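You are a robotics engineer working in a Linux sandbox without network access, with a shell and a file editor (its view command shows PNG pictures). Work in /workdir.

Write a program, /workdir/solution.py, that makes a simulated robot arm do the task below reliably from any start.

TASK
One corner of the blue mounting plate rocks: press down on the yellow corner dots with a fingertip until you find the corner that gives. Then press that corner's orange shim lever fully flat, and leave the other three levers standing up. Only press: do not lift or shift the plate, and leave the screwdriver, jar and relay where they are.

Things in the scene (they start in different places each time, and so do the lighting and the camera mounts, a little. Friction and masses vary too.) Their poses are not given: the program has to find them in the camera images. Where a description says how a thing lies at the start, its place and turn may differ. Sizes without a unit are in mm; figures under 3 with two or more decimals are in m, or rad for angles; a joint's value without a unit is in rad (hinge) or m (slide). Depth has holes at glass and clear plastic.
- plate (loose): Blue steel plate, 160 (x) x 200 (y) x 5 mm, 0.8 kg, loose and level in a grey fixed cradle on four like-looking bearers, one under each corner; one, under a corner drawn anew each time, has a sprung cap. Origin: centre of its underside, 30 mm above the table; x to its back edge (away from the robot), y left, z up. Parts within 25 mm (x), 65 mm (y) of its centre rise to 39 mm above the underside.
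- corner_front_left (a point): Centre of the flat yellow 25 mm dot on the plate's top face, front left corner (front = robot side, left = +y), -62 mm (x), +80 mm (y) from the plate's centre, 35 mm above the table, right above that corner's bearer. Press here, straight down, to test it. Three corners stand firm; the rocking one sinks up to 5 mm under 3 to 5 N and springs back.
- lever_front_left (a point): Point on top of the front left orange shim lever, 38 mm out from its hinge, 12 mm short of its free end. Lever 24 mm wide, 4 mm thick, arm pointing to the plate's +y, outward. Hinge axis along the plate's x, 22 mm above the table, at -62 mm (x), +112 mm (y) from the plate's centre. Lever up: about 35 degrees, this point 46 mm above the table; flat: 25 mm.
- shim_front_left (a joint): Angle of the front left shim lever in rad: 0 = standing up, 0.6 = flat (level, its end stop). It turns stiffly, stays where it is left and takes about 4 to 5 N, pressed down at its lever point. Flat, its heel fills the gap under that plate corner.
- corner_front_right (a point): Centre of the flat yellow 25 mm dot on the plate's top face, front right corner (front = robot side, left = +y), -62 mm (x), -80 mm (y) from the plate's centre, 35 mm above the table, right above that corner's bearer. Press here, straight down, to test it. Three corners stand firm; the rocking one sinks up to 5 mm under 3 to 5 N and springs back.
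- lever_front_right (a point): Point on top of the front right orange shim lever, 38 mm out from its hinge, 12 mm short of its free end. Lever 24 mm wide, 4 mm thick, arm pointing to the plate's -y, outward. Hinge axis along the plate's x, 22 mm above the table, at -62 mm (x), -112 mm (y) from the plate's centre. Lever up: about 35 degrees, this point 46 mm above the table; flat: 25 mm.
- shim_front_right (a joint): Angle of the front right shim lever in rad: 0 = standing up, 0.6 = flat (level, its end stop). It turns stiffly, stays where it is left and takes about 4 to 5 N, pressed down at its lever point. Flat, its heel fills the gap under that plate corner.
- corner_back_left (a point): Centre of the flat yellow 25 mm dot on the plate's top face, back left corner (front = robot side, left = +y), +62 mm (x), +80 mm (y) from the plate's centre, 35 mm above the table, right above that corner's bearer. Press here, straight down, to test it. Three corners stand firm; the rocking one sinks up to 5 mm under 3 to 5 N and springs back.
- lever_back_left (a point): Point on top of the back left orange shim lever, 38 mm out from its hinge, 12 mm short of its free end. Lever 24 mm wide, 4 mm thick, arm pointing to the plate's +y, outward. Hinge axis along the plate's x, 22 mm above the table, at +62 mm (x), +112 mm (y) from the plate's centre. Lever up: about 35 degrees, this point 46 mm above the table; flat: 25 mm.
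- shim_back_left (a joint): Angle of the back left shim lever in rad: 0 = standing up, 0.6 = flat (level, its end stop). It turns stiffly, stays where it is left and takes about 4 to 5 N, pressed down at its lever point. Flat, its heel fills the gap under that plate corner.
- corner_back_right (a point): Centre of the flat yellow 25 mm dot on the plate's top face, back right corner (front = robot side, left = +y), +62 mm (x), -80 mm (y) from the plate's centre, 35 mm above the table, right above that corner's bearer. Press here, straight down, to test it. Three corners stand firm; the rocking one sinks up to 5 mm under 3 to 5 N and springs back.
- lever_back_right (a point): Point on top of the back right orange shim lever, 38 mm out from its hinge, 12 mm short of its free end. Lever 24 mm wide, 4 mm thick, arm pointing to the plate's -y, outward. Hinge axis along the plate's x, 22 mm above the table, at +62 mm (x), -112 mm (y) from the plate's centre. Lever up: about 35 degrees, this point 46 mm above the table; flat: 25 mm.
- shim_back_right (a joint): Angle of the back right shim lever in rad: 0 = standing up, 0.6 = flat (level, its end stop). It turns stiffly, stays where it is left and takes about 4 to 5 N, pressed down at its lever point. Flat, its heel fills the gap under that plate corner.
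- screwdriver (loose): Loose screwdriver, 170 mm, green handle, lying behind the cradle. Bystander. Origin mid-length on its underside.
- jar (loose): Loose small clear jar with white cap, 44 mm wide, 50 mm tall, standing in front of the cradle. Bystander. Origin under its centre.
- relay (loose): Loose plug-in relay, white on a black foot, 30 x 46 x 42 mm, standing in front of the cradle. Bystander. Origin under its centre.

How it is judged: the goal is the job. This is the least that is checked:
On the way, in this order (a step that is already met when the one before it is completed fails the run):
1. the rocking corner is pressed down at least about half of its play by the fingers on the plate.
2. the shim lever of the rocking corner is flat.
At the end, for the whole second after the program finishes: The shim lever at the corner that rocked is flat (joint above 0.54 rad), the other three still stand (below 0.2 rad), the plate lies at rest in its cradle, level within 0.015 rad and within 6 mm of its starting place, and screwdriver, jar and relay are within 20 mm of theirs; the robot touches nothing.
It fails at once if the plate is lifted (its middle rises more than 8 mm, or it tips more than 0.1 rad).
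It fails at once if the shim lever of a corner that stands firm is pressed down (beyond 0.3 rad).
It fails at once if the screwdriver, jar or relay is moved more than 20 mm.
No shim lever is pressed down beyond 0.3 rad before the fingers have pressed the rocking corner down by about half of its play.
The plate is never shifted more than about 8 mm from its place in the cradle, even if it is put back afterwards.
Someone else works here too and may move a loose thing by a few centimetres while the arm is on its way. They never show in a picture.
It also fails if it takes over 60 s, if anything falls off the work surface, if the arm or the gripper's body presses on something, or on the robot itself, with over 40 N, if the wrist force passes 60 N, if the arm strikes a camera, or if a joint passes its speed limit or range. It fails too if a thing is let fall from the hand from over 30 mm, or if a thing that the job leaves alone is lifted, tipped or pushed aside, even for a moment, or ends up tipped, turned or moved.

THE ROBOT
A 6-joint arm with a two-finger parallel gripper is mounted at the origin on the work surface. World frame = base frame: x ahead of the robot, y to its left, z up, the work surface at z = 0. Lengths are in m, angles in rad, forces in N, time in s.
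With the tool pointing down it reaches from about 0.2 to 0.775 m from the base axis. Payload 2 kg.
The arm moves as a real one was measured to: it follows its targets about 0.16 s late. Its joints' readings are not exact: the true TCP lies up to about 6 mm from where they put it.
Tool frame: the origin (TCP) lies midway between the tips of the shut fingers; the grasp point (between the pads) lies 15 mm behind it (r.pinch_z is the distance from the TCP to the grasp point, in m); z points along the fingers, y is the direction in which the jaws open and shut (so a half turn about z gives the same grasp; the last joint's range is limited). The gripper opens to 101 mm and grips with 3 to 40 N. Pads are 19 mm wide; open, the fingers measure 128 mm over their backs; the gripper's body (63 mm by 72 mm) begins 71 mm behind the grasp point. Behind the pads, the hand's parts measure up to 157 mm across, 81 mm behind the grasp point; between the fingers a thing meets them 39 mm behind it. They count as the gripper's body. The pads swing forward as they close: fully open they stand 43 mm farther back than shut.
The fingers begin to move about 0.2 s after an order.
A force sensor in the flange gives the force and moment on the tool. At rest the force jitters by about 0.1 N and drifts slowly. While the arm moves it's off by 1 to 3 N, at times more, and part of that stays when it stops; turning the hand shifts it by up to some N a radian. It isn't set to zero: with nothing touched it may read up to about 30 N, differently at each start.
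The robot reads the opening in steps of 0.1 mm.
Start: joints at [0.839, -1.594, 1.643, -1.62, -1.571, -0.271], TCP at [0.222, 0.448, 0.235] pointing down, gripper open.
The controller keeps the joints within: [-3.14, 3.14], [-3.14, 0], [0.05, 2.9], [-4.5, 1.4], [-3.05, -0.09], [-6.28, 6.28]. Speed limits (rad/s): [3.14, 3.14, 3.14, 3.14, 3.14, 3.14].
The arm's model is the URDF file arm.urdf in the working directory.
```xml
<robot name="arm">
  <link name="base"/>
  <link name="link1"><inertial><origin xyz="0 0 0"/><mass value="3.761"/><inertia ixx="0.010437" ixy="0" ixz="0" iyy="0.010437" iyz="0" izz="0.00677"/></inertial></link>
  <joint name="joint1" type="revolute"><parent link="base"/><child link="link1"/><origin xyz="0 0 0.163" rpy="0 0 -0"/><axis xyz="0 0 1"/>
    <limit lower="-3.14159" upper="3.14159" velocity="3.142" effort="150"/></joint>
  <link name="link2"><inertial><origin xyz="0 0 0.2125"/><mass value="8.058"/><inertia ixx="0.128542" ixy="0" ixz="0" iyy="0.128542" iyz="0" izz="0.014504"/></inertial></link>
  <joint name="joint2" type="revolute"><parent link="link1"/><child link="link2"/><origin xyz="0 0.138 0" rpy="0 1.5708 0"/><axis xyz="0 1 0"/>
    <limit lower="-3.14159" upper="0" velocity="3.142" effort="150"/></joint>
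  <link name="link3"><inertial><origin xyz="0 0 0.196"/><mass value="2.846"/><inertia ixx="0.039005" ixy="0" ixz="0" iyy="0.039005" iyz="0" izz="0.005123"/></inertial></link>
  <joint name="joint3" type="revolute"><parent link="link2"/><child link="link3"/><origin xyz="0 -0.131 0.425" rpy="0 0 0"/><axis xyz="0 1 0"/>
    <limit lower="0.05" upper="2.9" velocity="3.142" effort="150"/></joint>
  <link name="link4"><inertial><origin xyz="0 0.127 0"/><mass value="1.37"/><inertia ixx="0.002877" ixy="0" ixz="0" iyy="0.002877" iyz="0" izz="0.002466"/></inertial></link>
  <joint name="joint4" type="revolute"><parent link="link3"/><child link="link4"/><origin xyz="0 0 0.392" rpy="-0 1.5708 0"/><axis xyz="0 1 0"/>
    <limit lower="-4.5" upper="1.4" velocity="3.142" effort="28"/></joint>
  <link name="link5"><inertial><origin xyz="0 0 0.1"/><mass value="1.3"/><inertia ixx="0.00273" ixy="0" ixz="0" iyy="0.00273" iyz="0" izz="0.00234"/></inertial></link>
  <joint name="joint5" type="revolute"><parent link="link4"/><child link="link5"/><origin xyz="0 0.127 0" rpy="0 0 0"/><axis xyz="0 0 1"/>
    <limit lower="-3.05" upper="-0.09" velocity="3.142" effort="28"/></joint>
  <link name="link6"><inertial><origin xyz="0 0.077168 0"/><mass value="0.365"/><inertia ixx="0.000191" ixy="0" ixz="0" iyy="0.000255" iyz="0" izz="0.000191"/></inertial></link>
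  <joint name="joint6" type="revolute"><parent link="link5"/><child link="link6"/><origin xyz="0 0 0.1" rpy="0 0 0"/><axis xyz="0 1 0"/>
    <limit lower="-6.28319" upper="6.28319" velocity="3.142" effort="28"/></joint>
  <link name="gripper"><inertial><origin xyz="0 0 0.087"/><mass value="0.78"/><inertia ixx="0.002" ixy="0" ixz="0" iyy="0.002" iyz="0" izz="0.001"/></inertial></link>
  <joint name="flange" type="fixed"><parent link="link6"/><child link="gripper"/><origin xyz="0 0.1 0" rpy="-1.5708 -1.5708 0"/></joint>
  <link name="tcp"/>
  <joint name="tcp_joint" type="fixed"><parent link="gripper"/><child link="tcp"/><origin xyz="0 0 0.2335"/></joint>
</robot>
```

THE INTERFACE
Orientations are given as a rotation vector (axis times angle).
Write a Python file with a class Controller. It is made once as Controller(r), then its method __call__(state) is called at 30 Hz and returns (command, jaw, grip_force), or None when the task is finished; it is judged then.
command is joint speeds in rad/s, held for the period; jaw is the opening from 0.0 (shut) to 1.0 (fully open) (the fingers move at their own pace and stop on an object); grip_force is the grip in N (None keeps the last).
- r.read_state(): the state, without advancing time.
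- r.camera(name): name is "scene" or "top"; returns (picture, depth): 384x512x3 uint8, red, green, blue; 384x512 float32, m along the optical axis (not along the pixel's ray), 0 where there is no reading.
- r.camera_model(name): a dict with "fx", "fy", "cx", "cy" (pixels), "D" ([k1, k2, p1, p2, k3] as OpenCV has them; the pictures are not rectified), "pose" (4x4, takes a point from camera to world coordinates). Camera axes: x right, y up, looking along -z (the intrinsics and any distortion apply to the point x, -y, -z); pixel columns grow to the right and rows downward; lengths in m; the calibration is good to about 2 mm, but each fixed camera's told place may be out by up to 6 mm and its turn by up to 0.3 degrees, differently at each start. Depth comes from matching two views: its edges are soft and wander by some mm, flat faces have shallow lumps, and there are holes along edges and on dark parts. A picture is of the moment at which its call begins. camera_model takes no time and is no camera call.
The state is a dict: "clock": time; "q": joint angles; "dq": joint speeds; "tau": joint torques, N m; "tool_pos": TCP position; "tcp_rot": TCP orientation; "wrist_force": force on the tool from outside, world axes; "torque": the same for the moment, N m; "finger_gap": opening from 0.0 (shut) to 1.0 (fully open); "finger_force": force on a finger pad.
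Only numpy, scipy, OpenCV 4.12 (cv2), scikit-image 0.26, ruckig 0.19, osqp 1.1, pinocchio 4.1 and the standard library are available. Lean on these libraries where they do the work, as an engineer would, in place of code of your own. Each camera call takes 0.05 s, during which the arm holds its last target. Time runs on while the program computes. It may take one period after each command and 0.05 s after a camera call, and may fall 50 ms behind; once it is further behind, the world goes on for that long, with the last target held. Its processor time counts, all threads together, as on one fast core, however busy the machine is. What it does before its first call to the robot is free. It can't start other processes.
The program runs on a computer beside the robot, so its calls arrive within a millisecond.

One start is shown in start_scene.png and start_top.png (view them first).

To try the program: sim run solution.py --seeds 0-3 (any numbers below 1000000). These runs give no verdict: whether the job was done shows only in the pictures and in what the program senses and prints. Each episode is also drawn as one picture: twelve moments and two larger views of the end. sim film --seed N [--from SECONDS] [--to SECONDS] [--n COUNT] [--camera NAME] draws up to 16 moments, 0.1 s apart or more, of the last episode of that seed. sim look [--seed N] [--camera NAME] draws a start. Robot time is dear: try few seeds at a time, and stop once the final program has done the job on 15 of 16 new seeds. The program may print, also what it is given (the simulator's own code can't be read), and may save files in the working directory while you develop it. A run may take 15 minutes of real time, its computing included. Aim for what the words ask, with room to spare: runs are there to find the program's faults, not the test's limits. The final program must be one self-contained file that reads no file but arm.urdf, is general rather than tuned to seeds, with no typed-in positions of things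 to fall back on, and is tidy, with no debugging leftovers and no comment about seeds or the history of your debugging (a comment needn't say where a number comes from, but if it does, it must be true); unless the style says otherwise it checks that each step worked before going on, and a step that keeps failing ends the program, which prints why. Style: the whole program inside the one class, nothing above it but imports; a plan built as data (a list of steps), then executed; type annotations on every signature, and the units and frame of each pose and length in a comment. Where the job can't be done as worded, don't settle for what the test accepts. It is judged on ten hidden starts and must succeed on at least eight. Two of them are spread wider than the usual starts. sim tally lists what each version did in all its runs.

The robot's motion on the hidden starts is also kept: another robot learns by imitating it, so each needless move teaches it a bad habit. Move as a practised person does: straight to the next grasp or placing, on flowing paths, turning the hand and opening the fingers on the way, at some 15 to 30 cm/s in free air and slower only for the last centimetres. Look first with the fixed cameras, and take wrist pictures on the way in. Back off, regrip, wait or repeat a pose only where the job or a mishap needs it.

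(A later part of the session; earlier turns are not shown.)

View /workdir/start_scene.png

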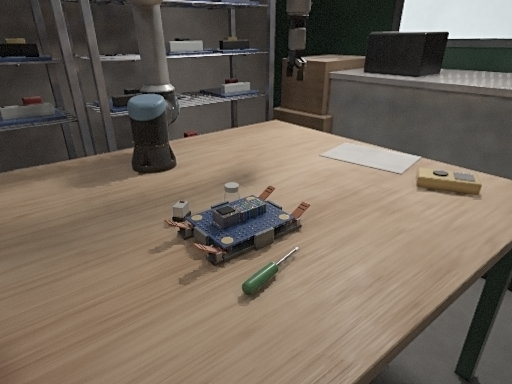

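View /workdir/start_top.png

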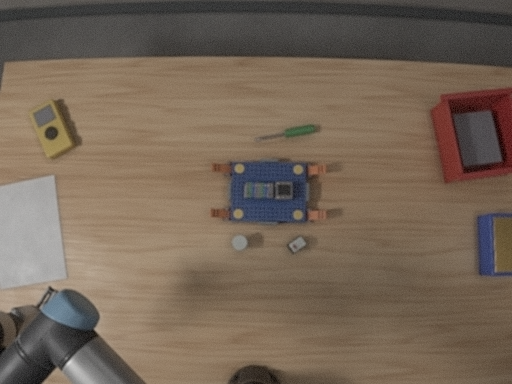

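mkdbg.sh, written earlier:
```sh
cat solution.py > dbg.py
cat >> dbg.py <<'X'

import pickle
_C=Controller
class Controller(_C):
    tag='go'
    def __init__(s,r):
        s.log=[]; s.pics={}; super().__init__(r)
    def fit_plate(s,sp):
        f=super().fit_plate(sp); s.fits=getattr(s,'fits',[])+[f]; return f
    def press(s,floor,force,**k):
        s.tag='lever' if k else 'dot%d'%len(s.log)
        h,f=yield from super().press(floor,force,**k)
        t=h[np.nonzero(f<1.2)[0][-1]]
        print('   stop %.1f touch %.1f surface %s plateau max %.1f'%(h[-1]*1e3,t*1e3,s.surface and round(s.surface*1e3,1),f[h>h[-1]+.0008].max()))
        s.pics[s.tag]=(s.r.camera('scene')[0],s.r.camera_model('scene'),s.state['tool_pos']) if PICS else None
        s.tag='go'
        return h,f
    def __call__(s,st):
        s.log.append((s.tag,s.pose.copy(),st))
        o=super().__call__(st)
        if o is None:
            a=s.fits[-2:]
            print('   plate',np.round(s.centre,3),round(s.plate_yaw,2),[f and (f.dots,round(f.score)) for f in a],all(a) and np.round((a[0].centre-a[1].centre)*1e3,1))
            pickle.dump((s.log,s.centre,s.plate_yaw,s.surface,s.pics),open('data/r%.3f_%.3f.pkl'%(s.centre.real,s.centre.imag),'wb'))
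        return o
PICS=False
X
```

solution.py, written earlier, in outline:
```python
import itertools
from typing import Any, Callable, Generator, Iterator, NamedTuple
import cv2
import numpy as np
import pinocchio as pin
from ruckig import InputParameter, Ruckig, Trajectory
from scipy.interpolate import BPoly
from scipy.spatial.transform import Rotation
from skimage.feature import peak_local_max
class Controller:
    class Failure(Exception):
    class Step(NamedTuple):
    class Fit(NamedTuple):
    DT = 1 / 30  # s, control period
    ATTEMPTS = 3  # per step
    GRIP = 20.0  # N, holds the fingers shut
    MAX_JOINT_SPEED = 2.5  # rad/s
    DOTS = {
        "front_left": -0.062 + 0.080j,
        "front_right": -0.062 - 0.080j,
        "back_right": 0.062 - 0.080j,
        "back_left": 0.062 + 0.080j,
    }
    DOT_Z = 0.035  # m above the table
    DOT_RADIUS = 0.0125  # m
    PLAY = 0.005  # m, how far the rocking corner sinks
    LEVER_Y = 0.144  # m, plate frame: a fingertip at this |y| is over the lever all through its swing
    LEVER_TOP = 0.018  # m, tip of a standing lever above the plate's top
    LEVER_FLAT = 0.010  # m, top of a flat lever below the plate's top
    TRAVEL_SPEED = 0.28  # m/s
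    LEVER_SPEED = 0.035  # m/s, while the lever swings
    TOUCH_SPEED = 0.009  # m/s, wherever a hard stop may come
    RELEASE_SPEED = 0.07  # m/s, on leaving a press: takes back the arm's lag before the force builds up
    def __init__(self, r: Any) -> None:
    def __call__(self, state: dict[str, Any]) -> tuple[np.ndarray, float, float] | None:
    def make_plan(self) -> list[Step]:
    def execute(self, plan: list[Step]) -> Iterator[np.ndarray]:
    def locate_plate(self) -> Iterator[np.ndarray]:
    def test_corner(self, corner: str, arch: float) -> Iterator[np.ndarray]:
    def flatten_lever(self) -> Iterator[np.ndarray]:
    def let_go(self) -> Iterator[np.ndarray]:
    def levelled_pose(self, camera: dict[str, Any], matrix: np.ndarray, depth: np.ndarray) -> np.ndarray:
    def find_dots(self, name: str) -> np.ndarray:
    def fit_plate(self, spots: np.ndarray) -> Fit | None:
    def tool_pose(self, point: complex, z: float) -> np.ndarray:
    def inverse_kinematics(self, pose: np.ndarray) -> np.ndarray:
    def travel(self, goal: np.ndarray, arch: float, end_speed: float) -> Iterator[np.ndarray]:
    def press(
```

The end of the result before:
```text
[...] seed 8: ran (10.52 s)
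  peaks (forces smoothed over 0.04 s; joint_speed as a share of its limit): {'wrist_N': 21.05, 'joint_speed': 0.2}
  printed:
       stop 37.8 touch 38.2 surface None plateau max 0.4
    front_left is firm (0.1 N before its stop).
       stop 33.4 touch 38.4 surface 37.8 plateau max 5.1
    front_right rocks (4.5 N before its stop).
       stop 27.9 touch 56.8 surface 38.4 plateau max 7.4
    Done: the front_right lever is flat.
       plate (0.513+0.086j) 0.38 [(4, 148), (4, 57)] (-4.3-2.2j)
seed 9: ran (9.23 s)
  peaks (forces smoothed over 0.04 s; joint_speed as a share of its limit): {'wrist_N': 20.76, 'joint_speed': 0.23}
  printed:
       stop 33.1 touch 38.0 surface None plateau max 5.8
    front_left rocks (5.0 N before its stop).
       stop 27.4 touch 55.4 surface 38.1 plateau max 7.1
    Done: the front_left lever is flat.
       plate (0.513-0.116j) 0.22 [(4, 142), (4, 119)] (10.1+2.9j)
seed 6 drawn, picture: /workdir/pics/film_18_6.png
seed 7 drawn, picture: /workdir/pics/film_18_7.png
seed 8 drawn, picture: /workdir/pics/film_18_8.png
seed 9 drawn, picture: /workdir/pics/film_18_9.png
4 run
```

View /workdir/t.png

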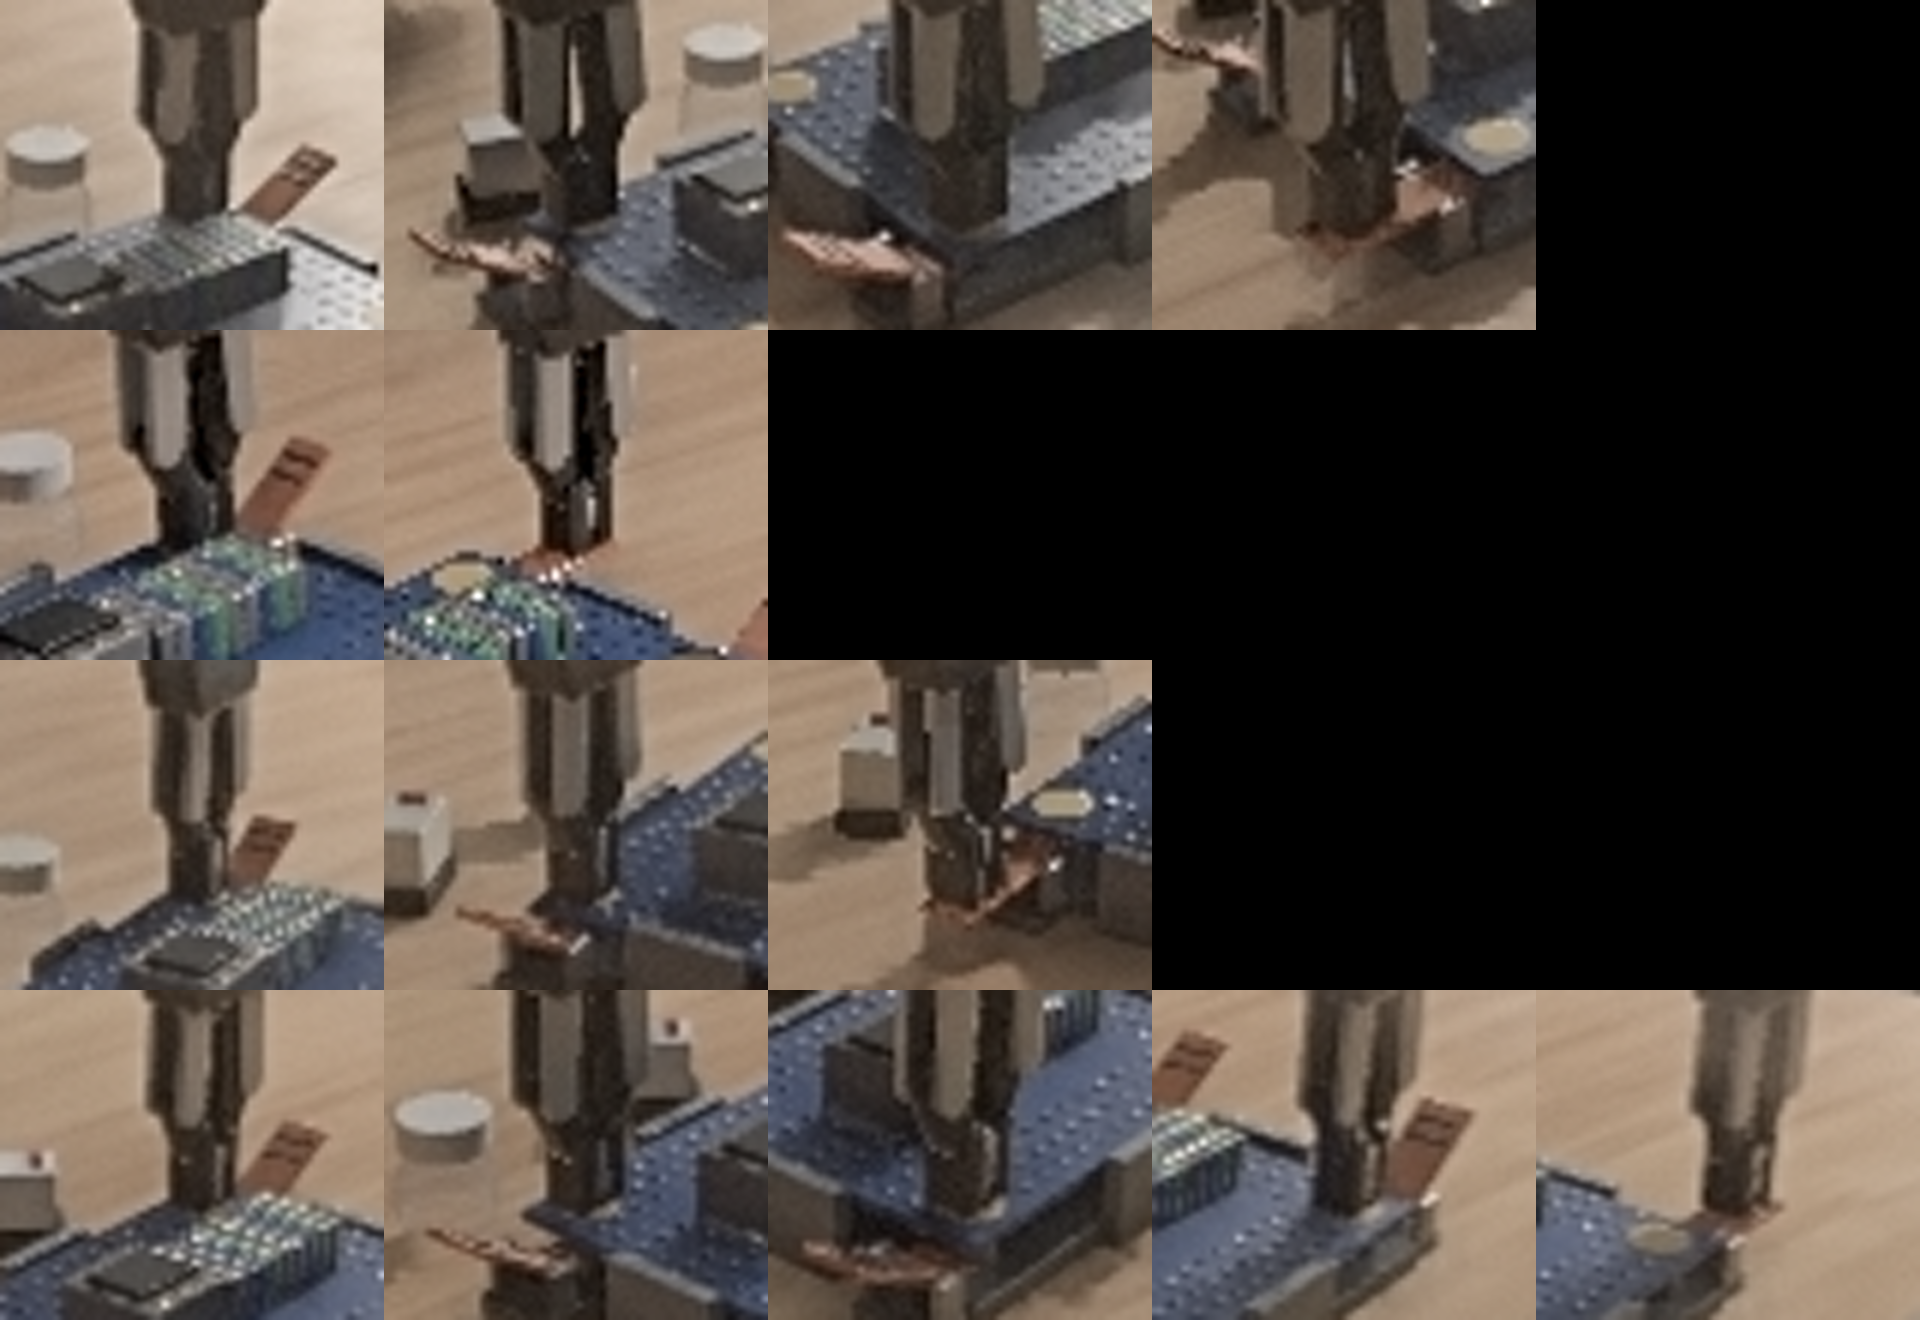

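```bash
cd /workdir; cat > chk.py <<'E'
import pickle,glob,numpy as np
from scipy.spatial.transform import Rotation as R
from solution import Controller
for f in sorted(glob.glob('data/r*')):
    log,c,yaw,surf,_=pickle.load(open(f,'rb'))
    P=np.array([l[2]['tool_pos'] for l in log]);p=(P[:,0]+1j*P[:,1]-c)*np.exp(-1j*yaw);z=P[:,2]-.0035
    go=np.array([l[0]=='go' for l in log])
    def cl(cx,cy,hx,hy,top,fx,fy,m):
        d=np.c_[abs(p.real-cx)-hx-fx,abs(p.imag-cy)-hy-fy,z-top];return round(np.linalg.norm(np.maximum(d,0),axis=1)[m].min()*1e3,1)
    il=[i for i,l in enumerate(log) if l[0]=='lever'][0];m=np.arange(len(z))<il
    t=np.array([l[2]['clock'] for l in log]);v=np.linalg.norm(np.diff(P,axis=0),axis=1)/np.diff(t)
    print('parts',cl(0,0,.025,.065,.069,.012,.022,m),'levers',[cl(a,b,.012,.012,.053,.01,.012,m) for a in(-.062,.062) for b in(-.141,.141)],'vmax',v.max().round(2),'t1',t[1],'endz',z[-1].round(3))
class Fake:
    def __init__(s,d,T): s.d,s.T=d,T
    def read_state(s): return s.d['s']
    def camera(s,n): return s.d[n][0]
    def camera_model(s,n): return dict(s.d[n+'_m'],pose=s.T@s.d[n+'_m']['pose'])
rng=np.random.default_rng(0);worst=0
for f in sorted(glob.glob('data/g*')):
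    d=pickle.load(open(f,'rb'));c=Controller(Fake(d,np.eye(4)));next(c.locate_plate())
    for _ in range(8):
        a=rng.uniform(-1.1,1.1)-c.plate_yaw;n=complex(rng.uniform(.38,.68),rng.uniform(-.28,.28))
        T=np.eye(4);T[:3,:3]=R.from_euler('z',a).as_matrix();o=n-np.exp(1j*a)*c.centre;T[:2,3]=o.real,o.imag
        k=Controller(Fake(d,T));next(k.locate_plate());worst=np.maximum(worst,[abs(k.centre-n),abs(k.plate_yaw-a-c.plate_yaw)])
print(worst)
E
python3 chk.py; sim run solution.py --seeds 100-107
```

```text
parts 9.4 levers [np.float64(36.9), np.float64(30.6), np.float64(15.4), np.float64(108.4)] vmax 0.28 t1 0.1333 endz 0.072
parts 24.9 levers [np.float64(196.8), np.float64(14.6), np.float64(221.7), np.float64(102.8)] vmax 0.28 t1 0.1333 endz 0.072
parts 24.2 levers [np.float64(14.8), np.float64(29.7), np.float64(103.0), np.float64(107.9)] vmax 0.28 t1 0.1333 endz 0.072
parts 9.5 levers [np.float64(36.9), np.float64(30.5), np.float64(37.0), np.float64(16.0)] vmax 0.28 t1 0.1333 endz 0.072
[0.00114401 0.0005978 ]
seed 100: ran (9.0 s)
  peaks (forces smoothed over 0.04 s; joint_speed as a share of its limit): {'wrist_N': 19.04, 'joint_speed': 0.21}
  printed:
    front_left rocks (5.1 N before its stop).
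    Done: the front_left lever is flat.
seed 101: ran (12.73 s)
  peaks (forces smoothed over 0.04 s; joint_speed as a share of its limit): {'wrist_N': 21.57, 'joint_speed': 0.23}
  printed:
    front_left is firm (0.1 N before its stop).
    front_right is firm (-0.6 N before its stop).
    back_right rocks (5.1 N before its stop).
    Done: the back_right lever is flat.
seed 102: ran (14.57 s)
  peaks (forces smoothed over 0.04 s; joint_speed as a share of its limit): {'wrist_N': 18.44, 'joint_speed': 0.27}
  printed:
    front_left is firm (-0.1 N before its stop).
    front_right is firm (0.4 N before its stop).
    back_right is firm (-0.2 N before its stop).
    back_left rocks (4.4 N before its stop).
    Done: the back_left lever is flat.
seed 103: ran (12.73 s)
  peaks (forces smoothed over 0.04 s; joint_speed as a share of its limit): {'wrist_N': 20.04, 'joint_speed': 0.25}
  printed:
    front_left is firm (0.1 N before its stop).
    front_right is firm (-0.3 N before its stop).
    back_right rocks (4.7 N before its stop).
    Done: the back_right lever is flat.
seed 104: ran (12.5 s)
  peaks (forces smoothed over 0.04 s; joint_speed as a share of its limit): {'wrist_N': 19.02, 'joint_speed': 0.23}
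  printed:
    front_left is firm (-0.5 N before its stop).
    front_right is firm (0.3 N before its stop).
    back_right rocks (4.6 N before its stop).
    Done: the back_right lever is flat.
seed 105: ran (10.2 s)
  peaks (forces smoothed over 0.04 s; joint_speed as a share of its limit): {'wrist_N': 19.29, 'joint_speed': 0.19}
  printed:
    front_left is firm (-0.1 N before its stop).
    front_right rocks (4.8 N before its stop).
    Done: the front_right lever is flat.
seed 106: ran (10.8 s)
  peaks (forces smoothed over 0.04 s; joint_speed as a share of its limit): {'wrist_N': 19.79, 'joint_speed': 0.2}
  printed:
    front_left is firm (-0.3 N before its stop).
    front_right rocks (4.9 N before its stop).
    Done: the front_right lever is flat.
seed 107: ran (12.63 s)
  peaks (forces smoothed over 0.04 s; joint_speed as a share of its limit): {'wrist_N': 21.32, 'joint_speed': 0.23}
  printed:
    front_left is firm (0.7 N before its stop).
    front_right is firm (-0.1 N before its stop).
    back_right rocks (5.2 N before its stop).
    Done: the back_right lever is flat.
seed 100 drawn, picture: /workdir/pics/film_26_100.png
seed 101 drawn, picture: /workdir/pics/film_26_101.png
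seed 102 drawn, picture: /workdir/pics/film_26_102.png
seed 103 drawn, picture: /workdir/pics/film_26_103.png
seed 104 drawn, picture: /workdir/pics/film_26_104.png
seed 105 drawn, picture: /workdir/pics/film_26_105.png
seed 106 drawn, picture: /workdir/pics/film_26_106.png
seed 107 drawn, picture: /workdir/pics/film_26_107.png
8 run
```

```bash
cd /workdir; sim run solution.py --seeds 108-115; python3 - <<'E'
import cv2,glob,numpy as np
ims=[]
for s in range(100,116):
    im=cv2.imread(glob.glob(f'pics/film_*_{s}.png')[0])
    a=cv2.resize(im[70:190,50:250],(320,192),interpolation=cv2.INTER_CUBIC)
    a=cv2.resize(im[70:190,50:250],(480,288),interpolation=cv2.INTER_CUBIC); b=cv2.resize(im[675+140:675+380,700:1100],(480,288),interpolation=cv2.INTER_CUBIC)
    cv2.putText(b,str(s),(5,280),0,.8,(255,255,255),2);ims.append(np.hstack([a,b]))
for k in (0,1): cv2.imwrite(f'e{k}.png',np.vstack([np.hstack(ims[i:i+2]) for i in range(8*k,8*k+8,2)]))
E
sim tally
```

View /workdir/e0.png

View /workdir/e1.png

```text
seed 108: ran (8.7 s)
  peaks (forces smoothed over 0.04 s; joint_speed as a share of its limit): {'wrist_N': 16.19, 'joint_speed': 0.18}
  printed:
    front_left rocks (4.8 N before its stop).
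    Done: the front_left lever is flat.
seed 109: ran (14.07 s)
  peaks (forces smoothed over 0.04 s; joint_speed as a share of its limit): {'wrist_N': 21.86, 'joint_speed': 0.24}
  printed:
    front_left is firm (-0.1 N before its stop).
    front_right is firm (0.3 N before its stop).
    back_right is firm (0.0 N before its stop).
    back_left rocks (5.1 N before its stop).
    Done: the back_left lever is flat.
seed 110: ran (10.33 s)
  peaks (forces smoothed over 0.04 s; joint_speed as a share of its limit): {'wrist_N': 22.46, 'joint_speed': 0.19}
  printed:
    front_left is firm (-0.1 N before its stop).
    front_right rocks (4.6 N before its stop).
    Done: the front_right lever is flat.
seed 111: ran (14.7 s)
  peaks (forces smoothed over 0.04 s; joint_speed as a share of its limit): {'wrist_N': 20.62, 'joint_speed': 0.24}
  printed:
    front_left is firm (-0.1 N before its stop).
    front_right is firm (0.4 N before its stop).
    back_right is firm (0.1 N before its stop).
    back_left rocks (5.0 N before its stop).
    Done: the back_left lever is flat.
seed 112: ran (8.87 s)
  peaks (forces smoothed over 0.04 s; joint_speed as a share of its limit): {'wrist_N': 16.7, 'joint_speed': 0.19}
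  printed:
    front_left rocks (4.9 N before its stop).
    Done: the front_left lever is flat.
seed 113: ran (9.03 s)
  peaks (forces smoothed over 0.04 s; joint_speed as a share of its limit): {'wrist_N': 19.31, 'joint_speed': 0.2}
  printed:
    front_left rocks (4.6 N before its stop).
    Done: the front_left lever is flat.
seed 114: ran (14.73 s)
  peaks (forces smoothed over 0.04 s; joint_speed as a share of its limit): {'wrist_N': 19.04, 'joint_speed': 0.24}
  printed:
    front_left is firm (0.1 N before its stop).
    front_right is firm (0.3 N before its stop).
    back_right is firm (0.0 N before its stop).
    back_left rocks (5.1 N before its stop).
    Done: the back_left lever is flat.
seed 115: ran (8.93 s)
  peaks (forces smoothed over 0.04 s; joint_speed as a share of its limit): {'wrist_N': 22.65, 'joint_speed': 0.21}
  printed:
    front_left rocks (4.4 N before its stop).
    Done: the front_left lever is flat.
seed 108 drawn, picture: /workdir/pics/film_34_108.png
seed 109 drawn, picture: /workdir/pics/film_34_109.png
seed 110 drawn, picture: /workdir/pics/film_34_110.png
seed 111 drawn, picture: /workdir/pics/film_34_111.png
seed 112 drawn, picture: /workdir/pics/film_34_112.png
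seed 113 drawn, picture: /workdir/pics/film_34_113.png
seed 114 drawn, picture: /workdir/pics/film_34_114.png
seed 115 drawn, picture: /workdir/pics/film_34_115.png
8 run
version 1, grab.py: 8 runs, on seeds 0-7; peak wrist force 0 N, highest fall 0 mm, largest shift of a thing to be left alone 0 mm
version 2, explore.py: 2 runs, on seeds 0-1; peak wrist force 56 N, highest fall 0 mm, largest shift of a thing to be left alone 0 mm
version 3, dbg.py: 4 runs, on seeds 2-5; peak wrist force 22 N, highest fall 0 mm, largest shift of a thing to be left alone 0 mm
version 4, dbg.py: 4 runs, on seeds 6-9; peak wrist force 23 N, highest fall 0 mm, largest shift of a thing to be left alone 0 mm
version 5, solution.py as it stands: 16 runs, on seeds 100-115; peak wrist force 23 N, highest fall 0 mm, largest shift of a thing to be left alone 0 mm
```

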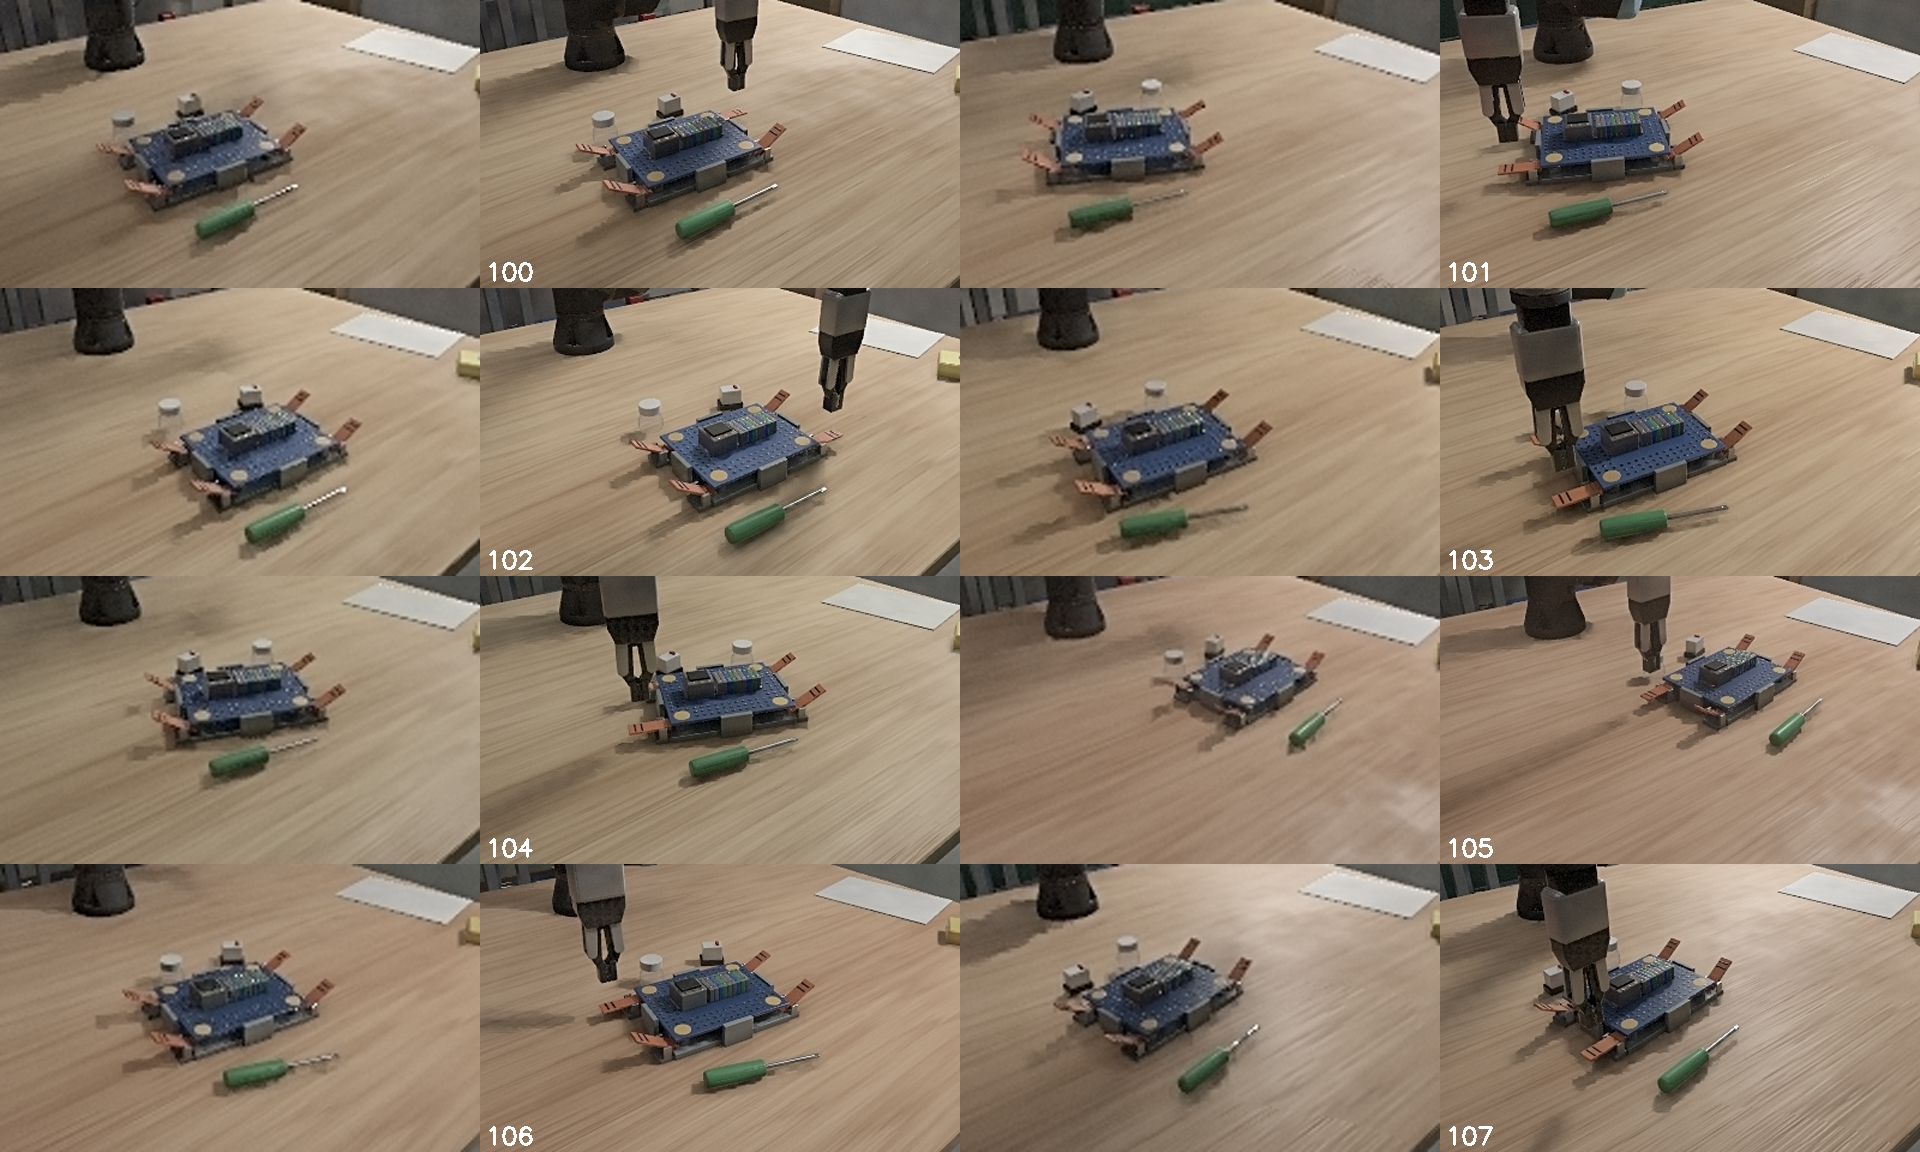

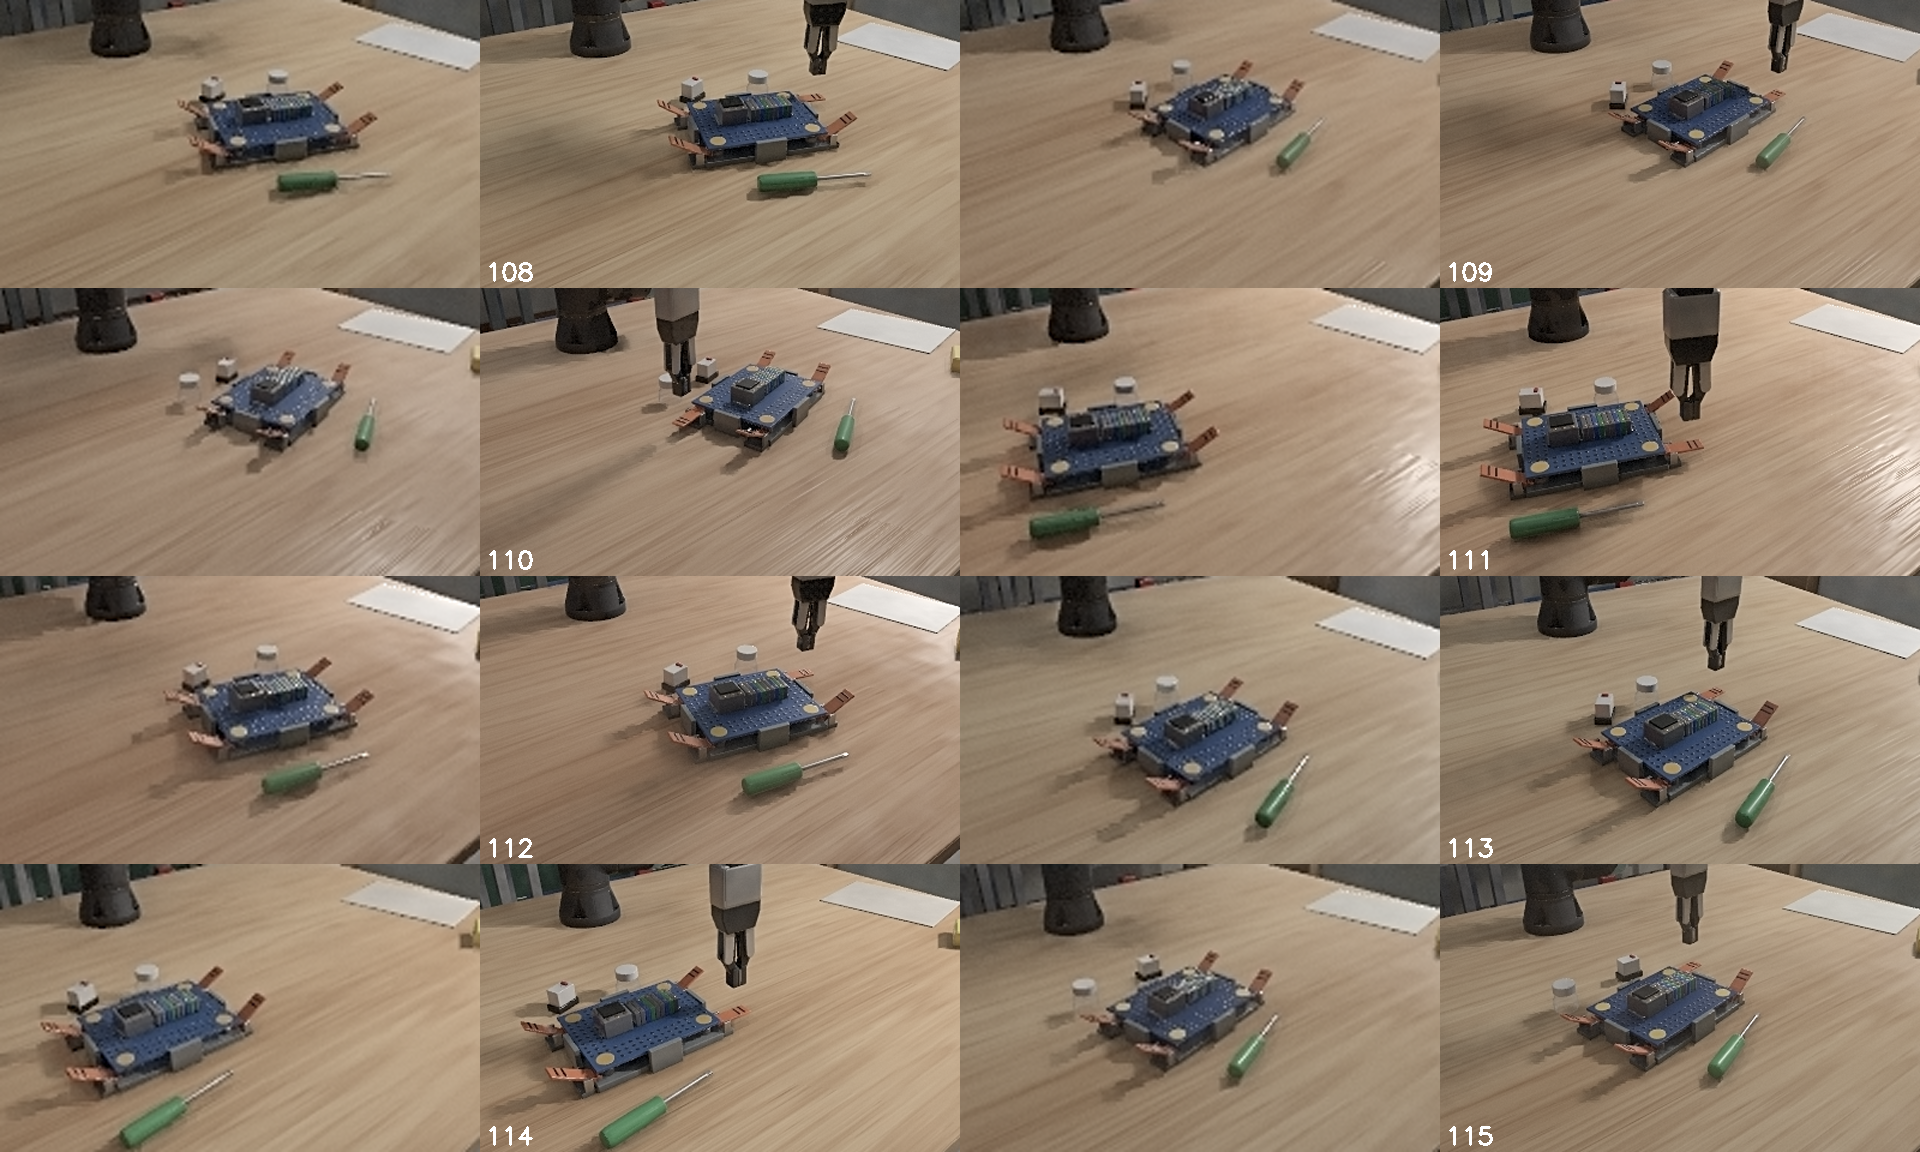

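```bash
cd /workdir; rm -rf data __pycache__ grab.py explore.py dbg.py mkdbg.sh p.py p2.py pl.py v.py crop.py chk.py t.png s.png e0.png e1.png; ls; grep -niE 'seed|pickle|open\(' solution.py; grep -n 'def ' solution.py; sim tally | tail -1
```

```text
arm.urdf
pics
solution.py
start_scene.png
start_top.png
63:    def __init__(self, r: Any) -> None:
80:    def __call__(self, state: dict[str, Any]) -> tuple[np.ndarray, float, float] | None:
95:    def make_plan(self) -> list[Step]:
106:    def execute(self, plan: list[Step]) -> Iterator[np.ndarray]:
125:    def locate_plate(self) -> Iterator[np.ndarray]:
143:    def test_corner(self, corner: str, arch: float) -> Iterator[np.ndarray]:
164:    def flatten_lever(self) -> Iterator[np.ndarray]:
176:    def let_go(self) -> Iterator[np.ndarray]:
186:    def levelled_pose(self, camera: dict[str, Any], matrix: np.ndarray, depth: np.ndarray) -> np.ndarray:
204:    def find_dots(self, name: str) -> np.ndarray:
229:    def fit_plate(self, spots: np.ndarray) -> Fit | None:
253:    def tool_pose(self, point: complex, z: float) -> np.ndarray:
258:    def inverse_kinematics(self, pose: np.ndarray) -> np.ndarray:
268:    def travel(self, goal: np.ndarray, arch: float, end_speed: float) -> Iterator[np.ndarray]:
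289:    def press(
version 5, solution.py as it stands: 16 runs, on seeds 100-115; peak wrist force 23 N, highest fall 0 mm, largest shift of a thing to be left alone 0 mm
```

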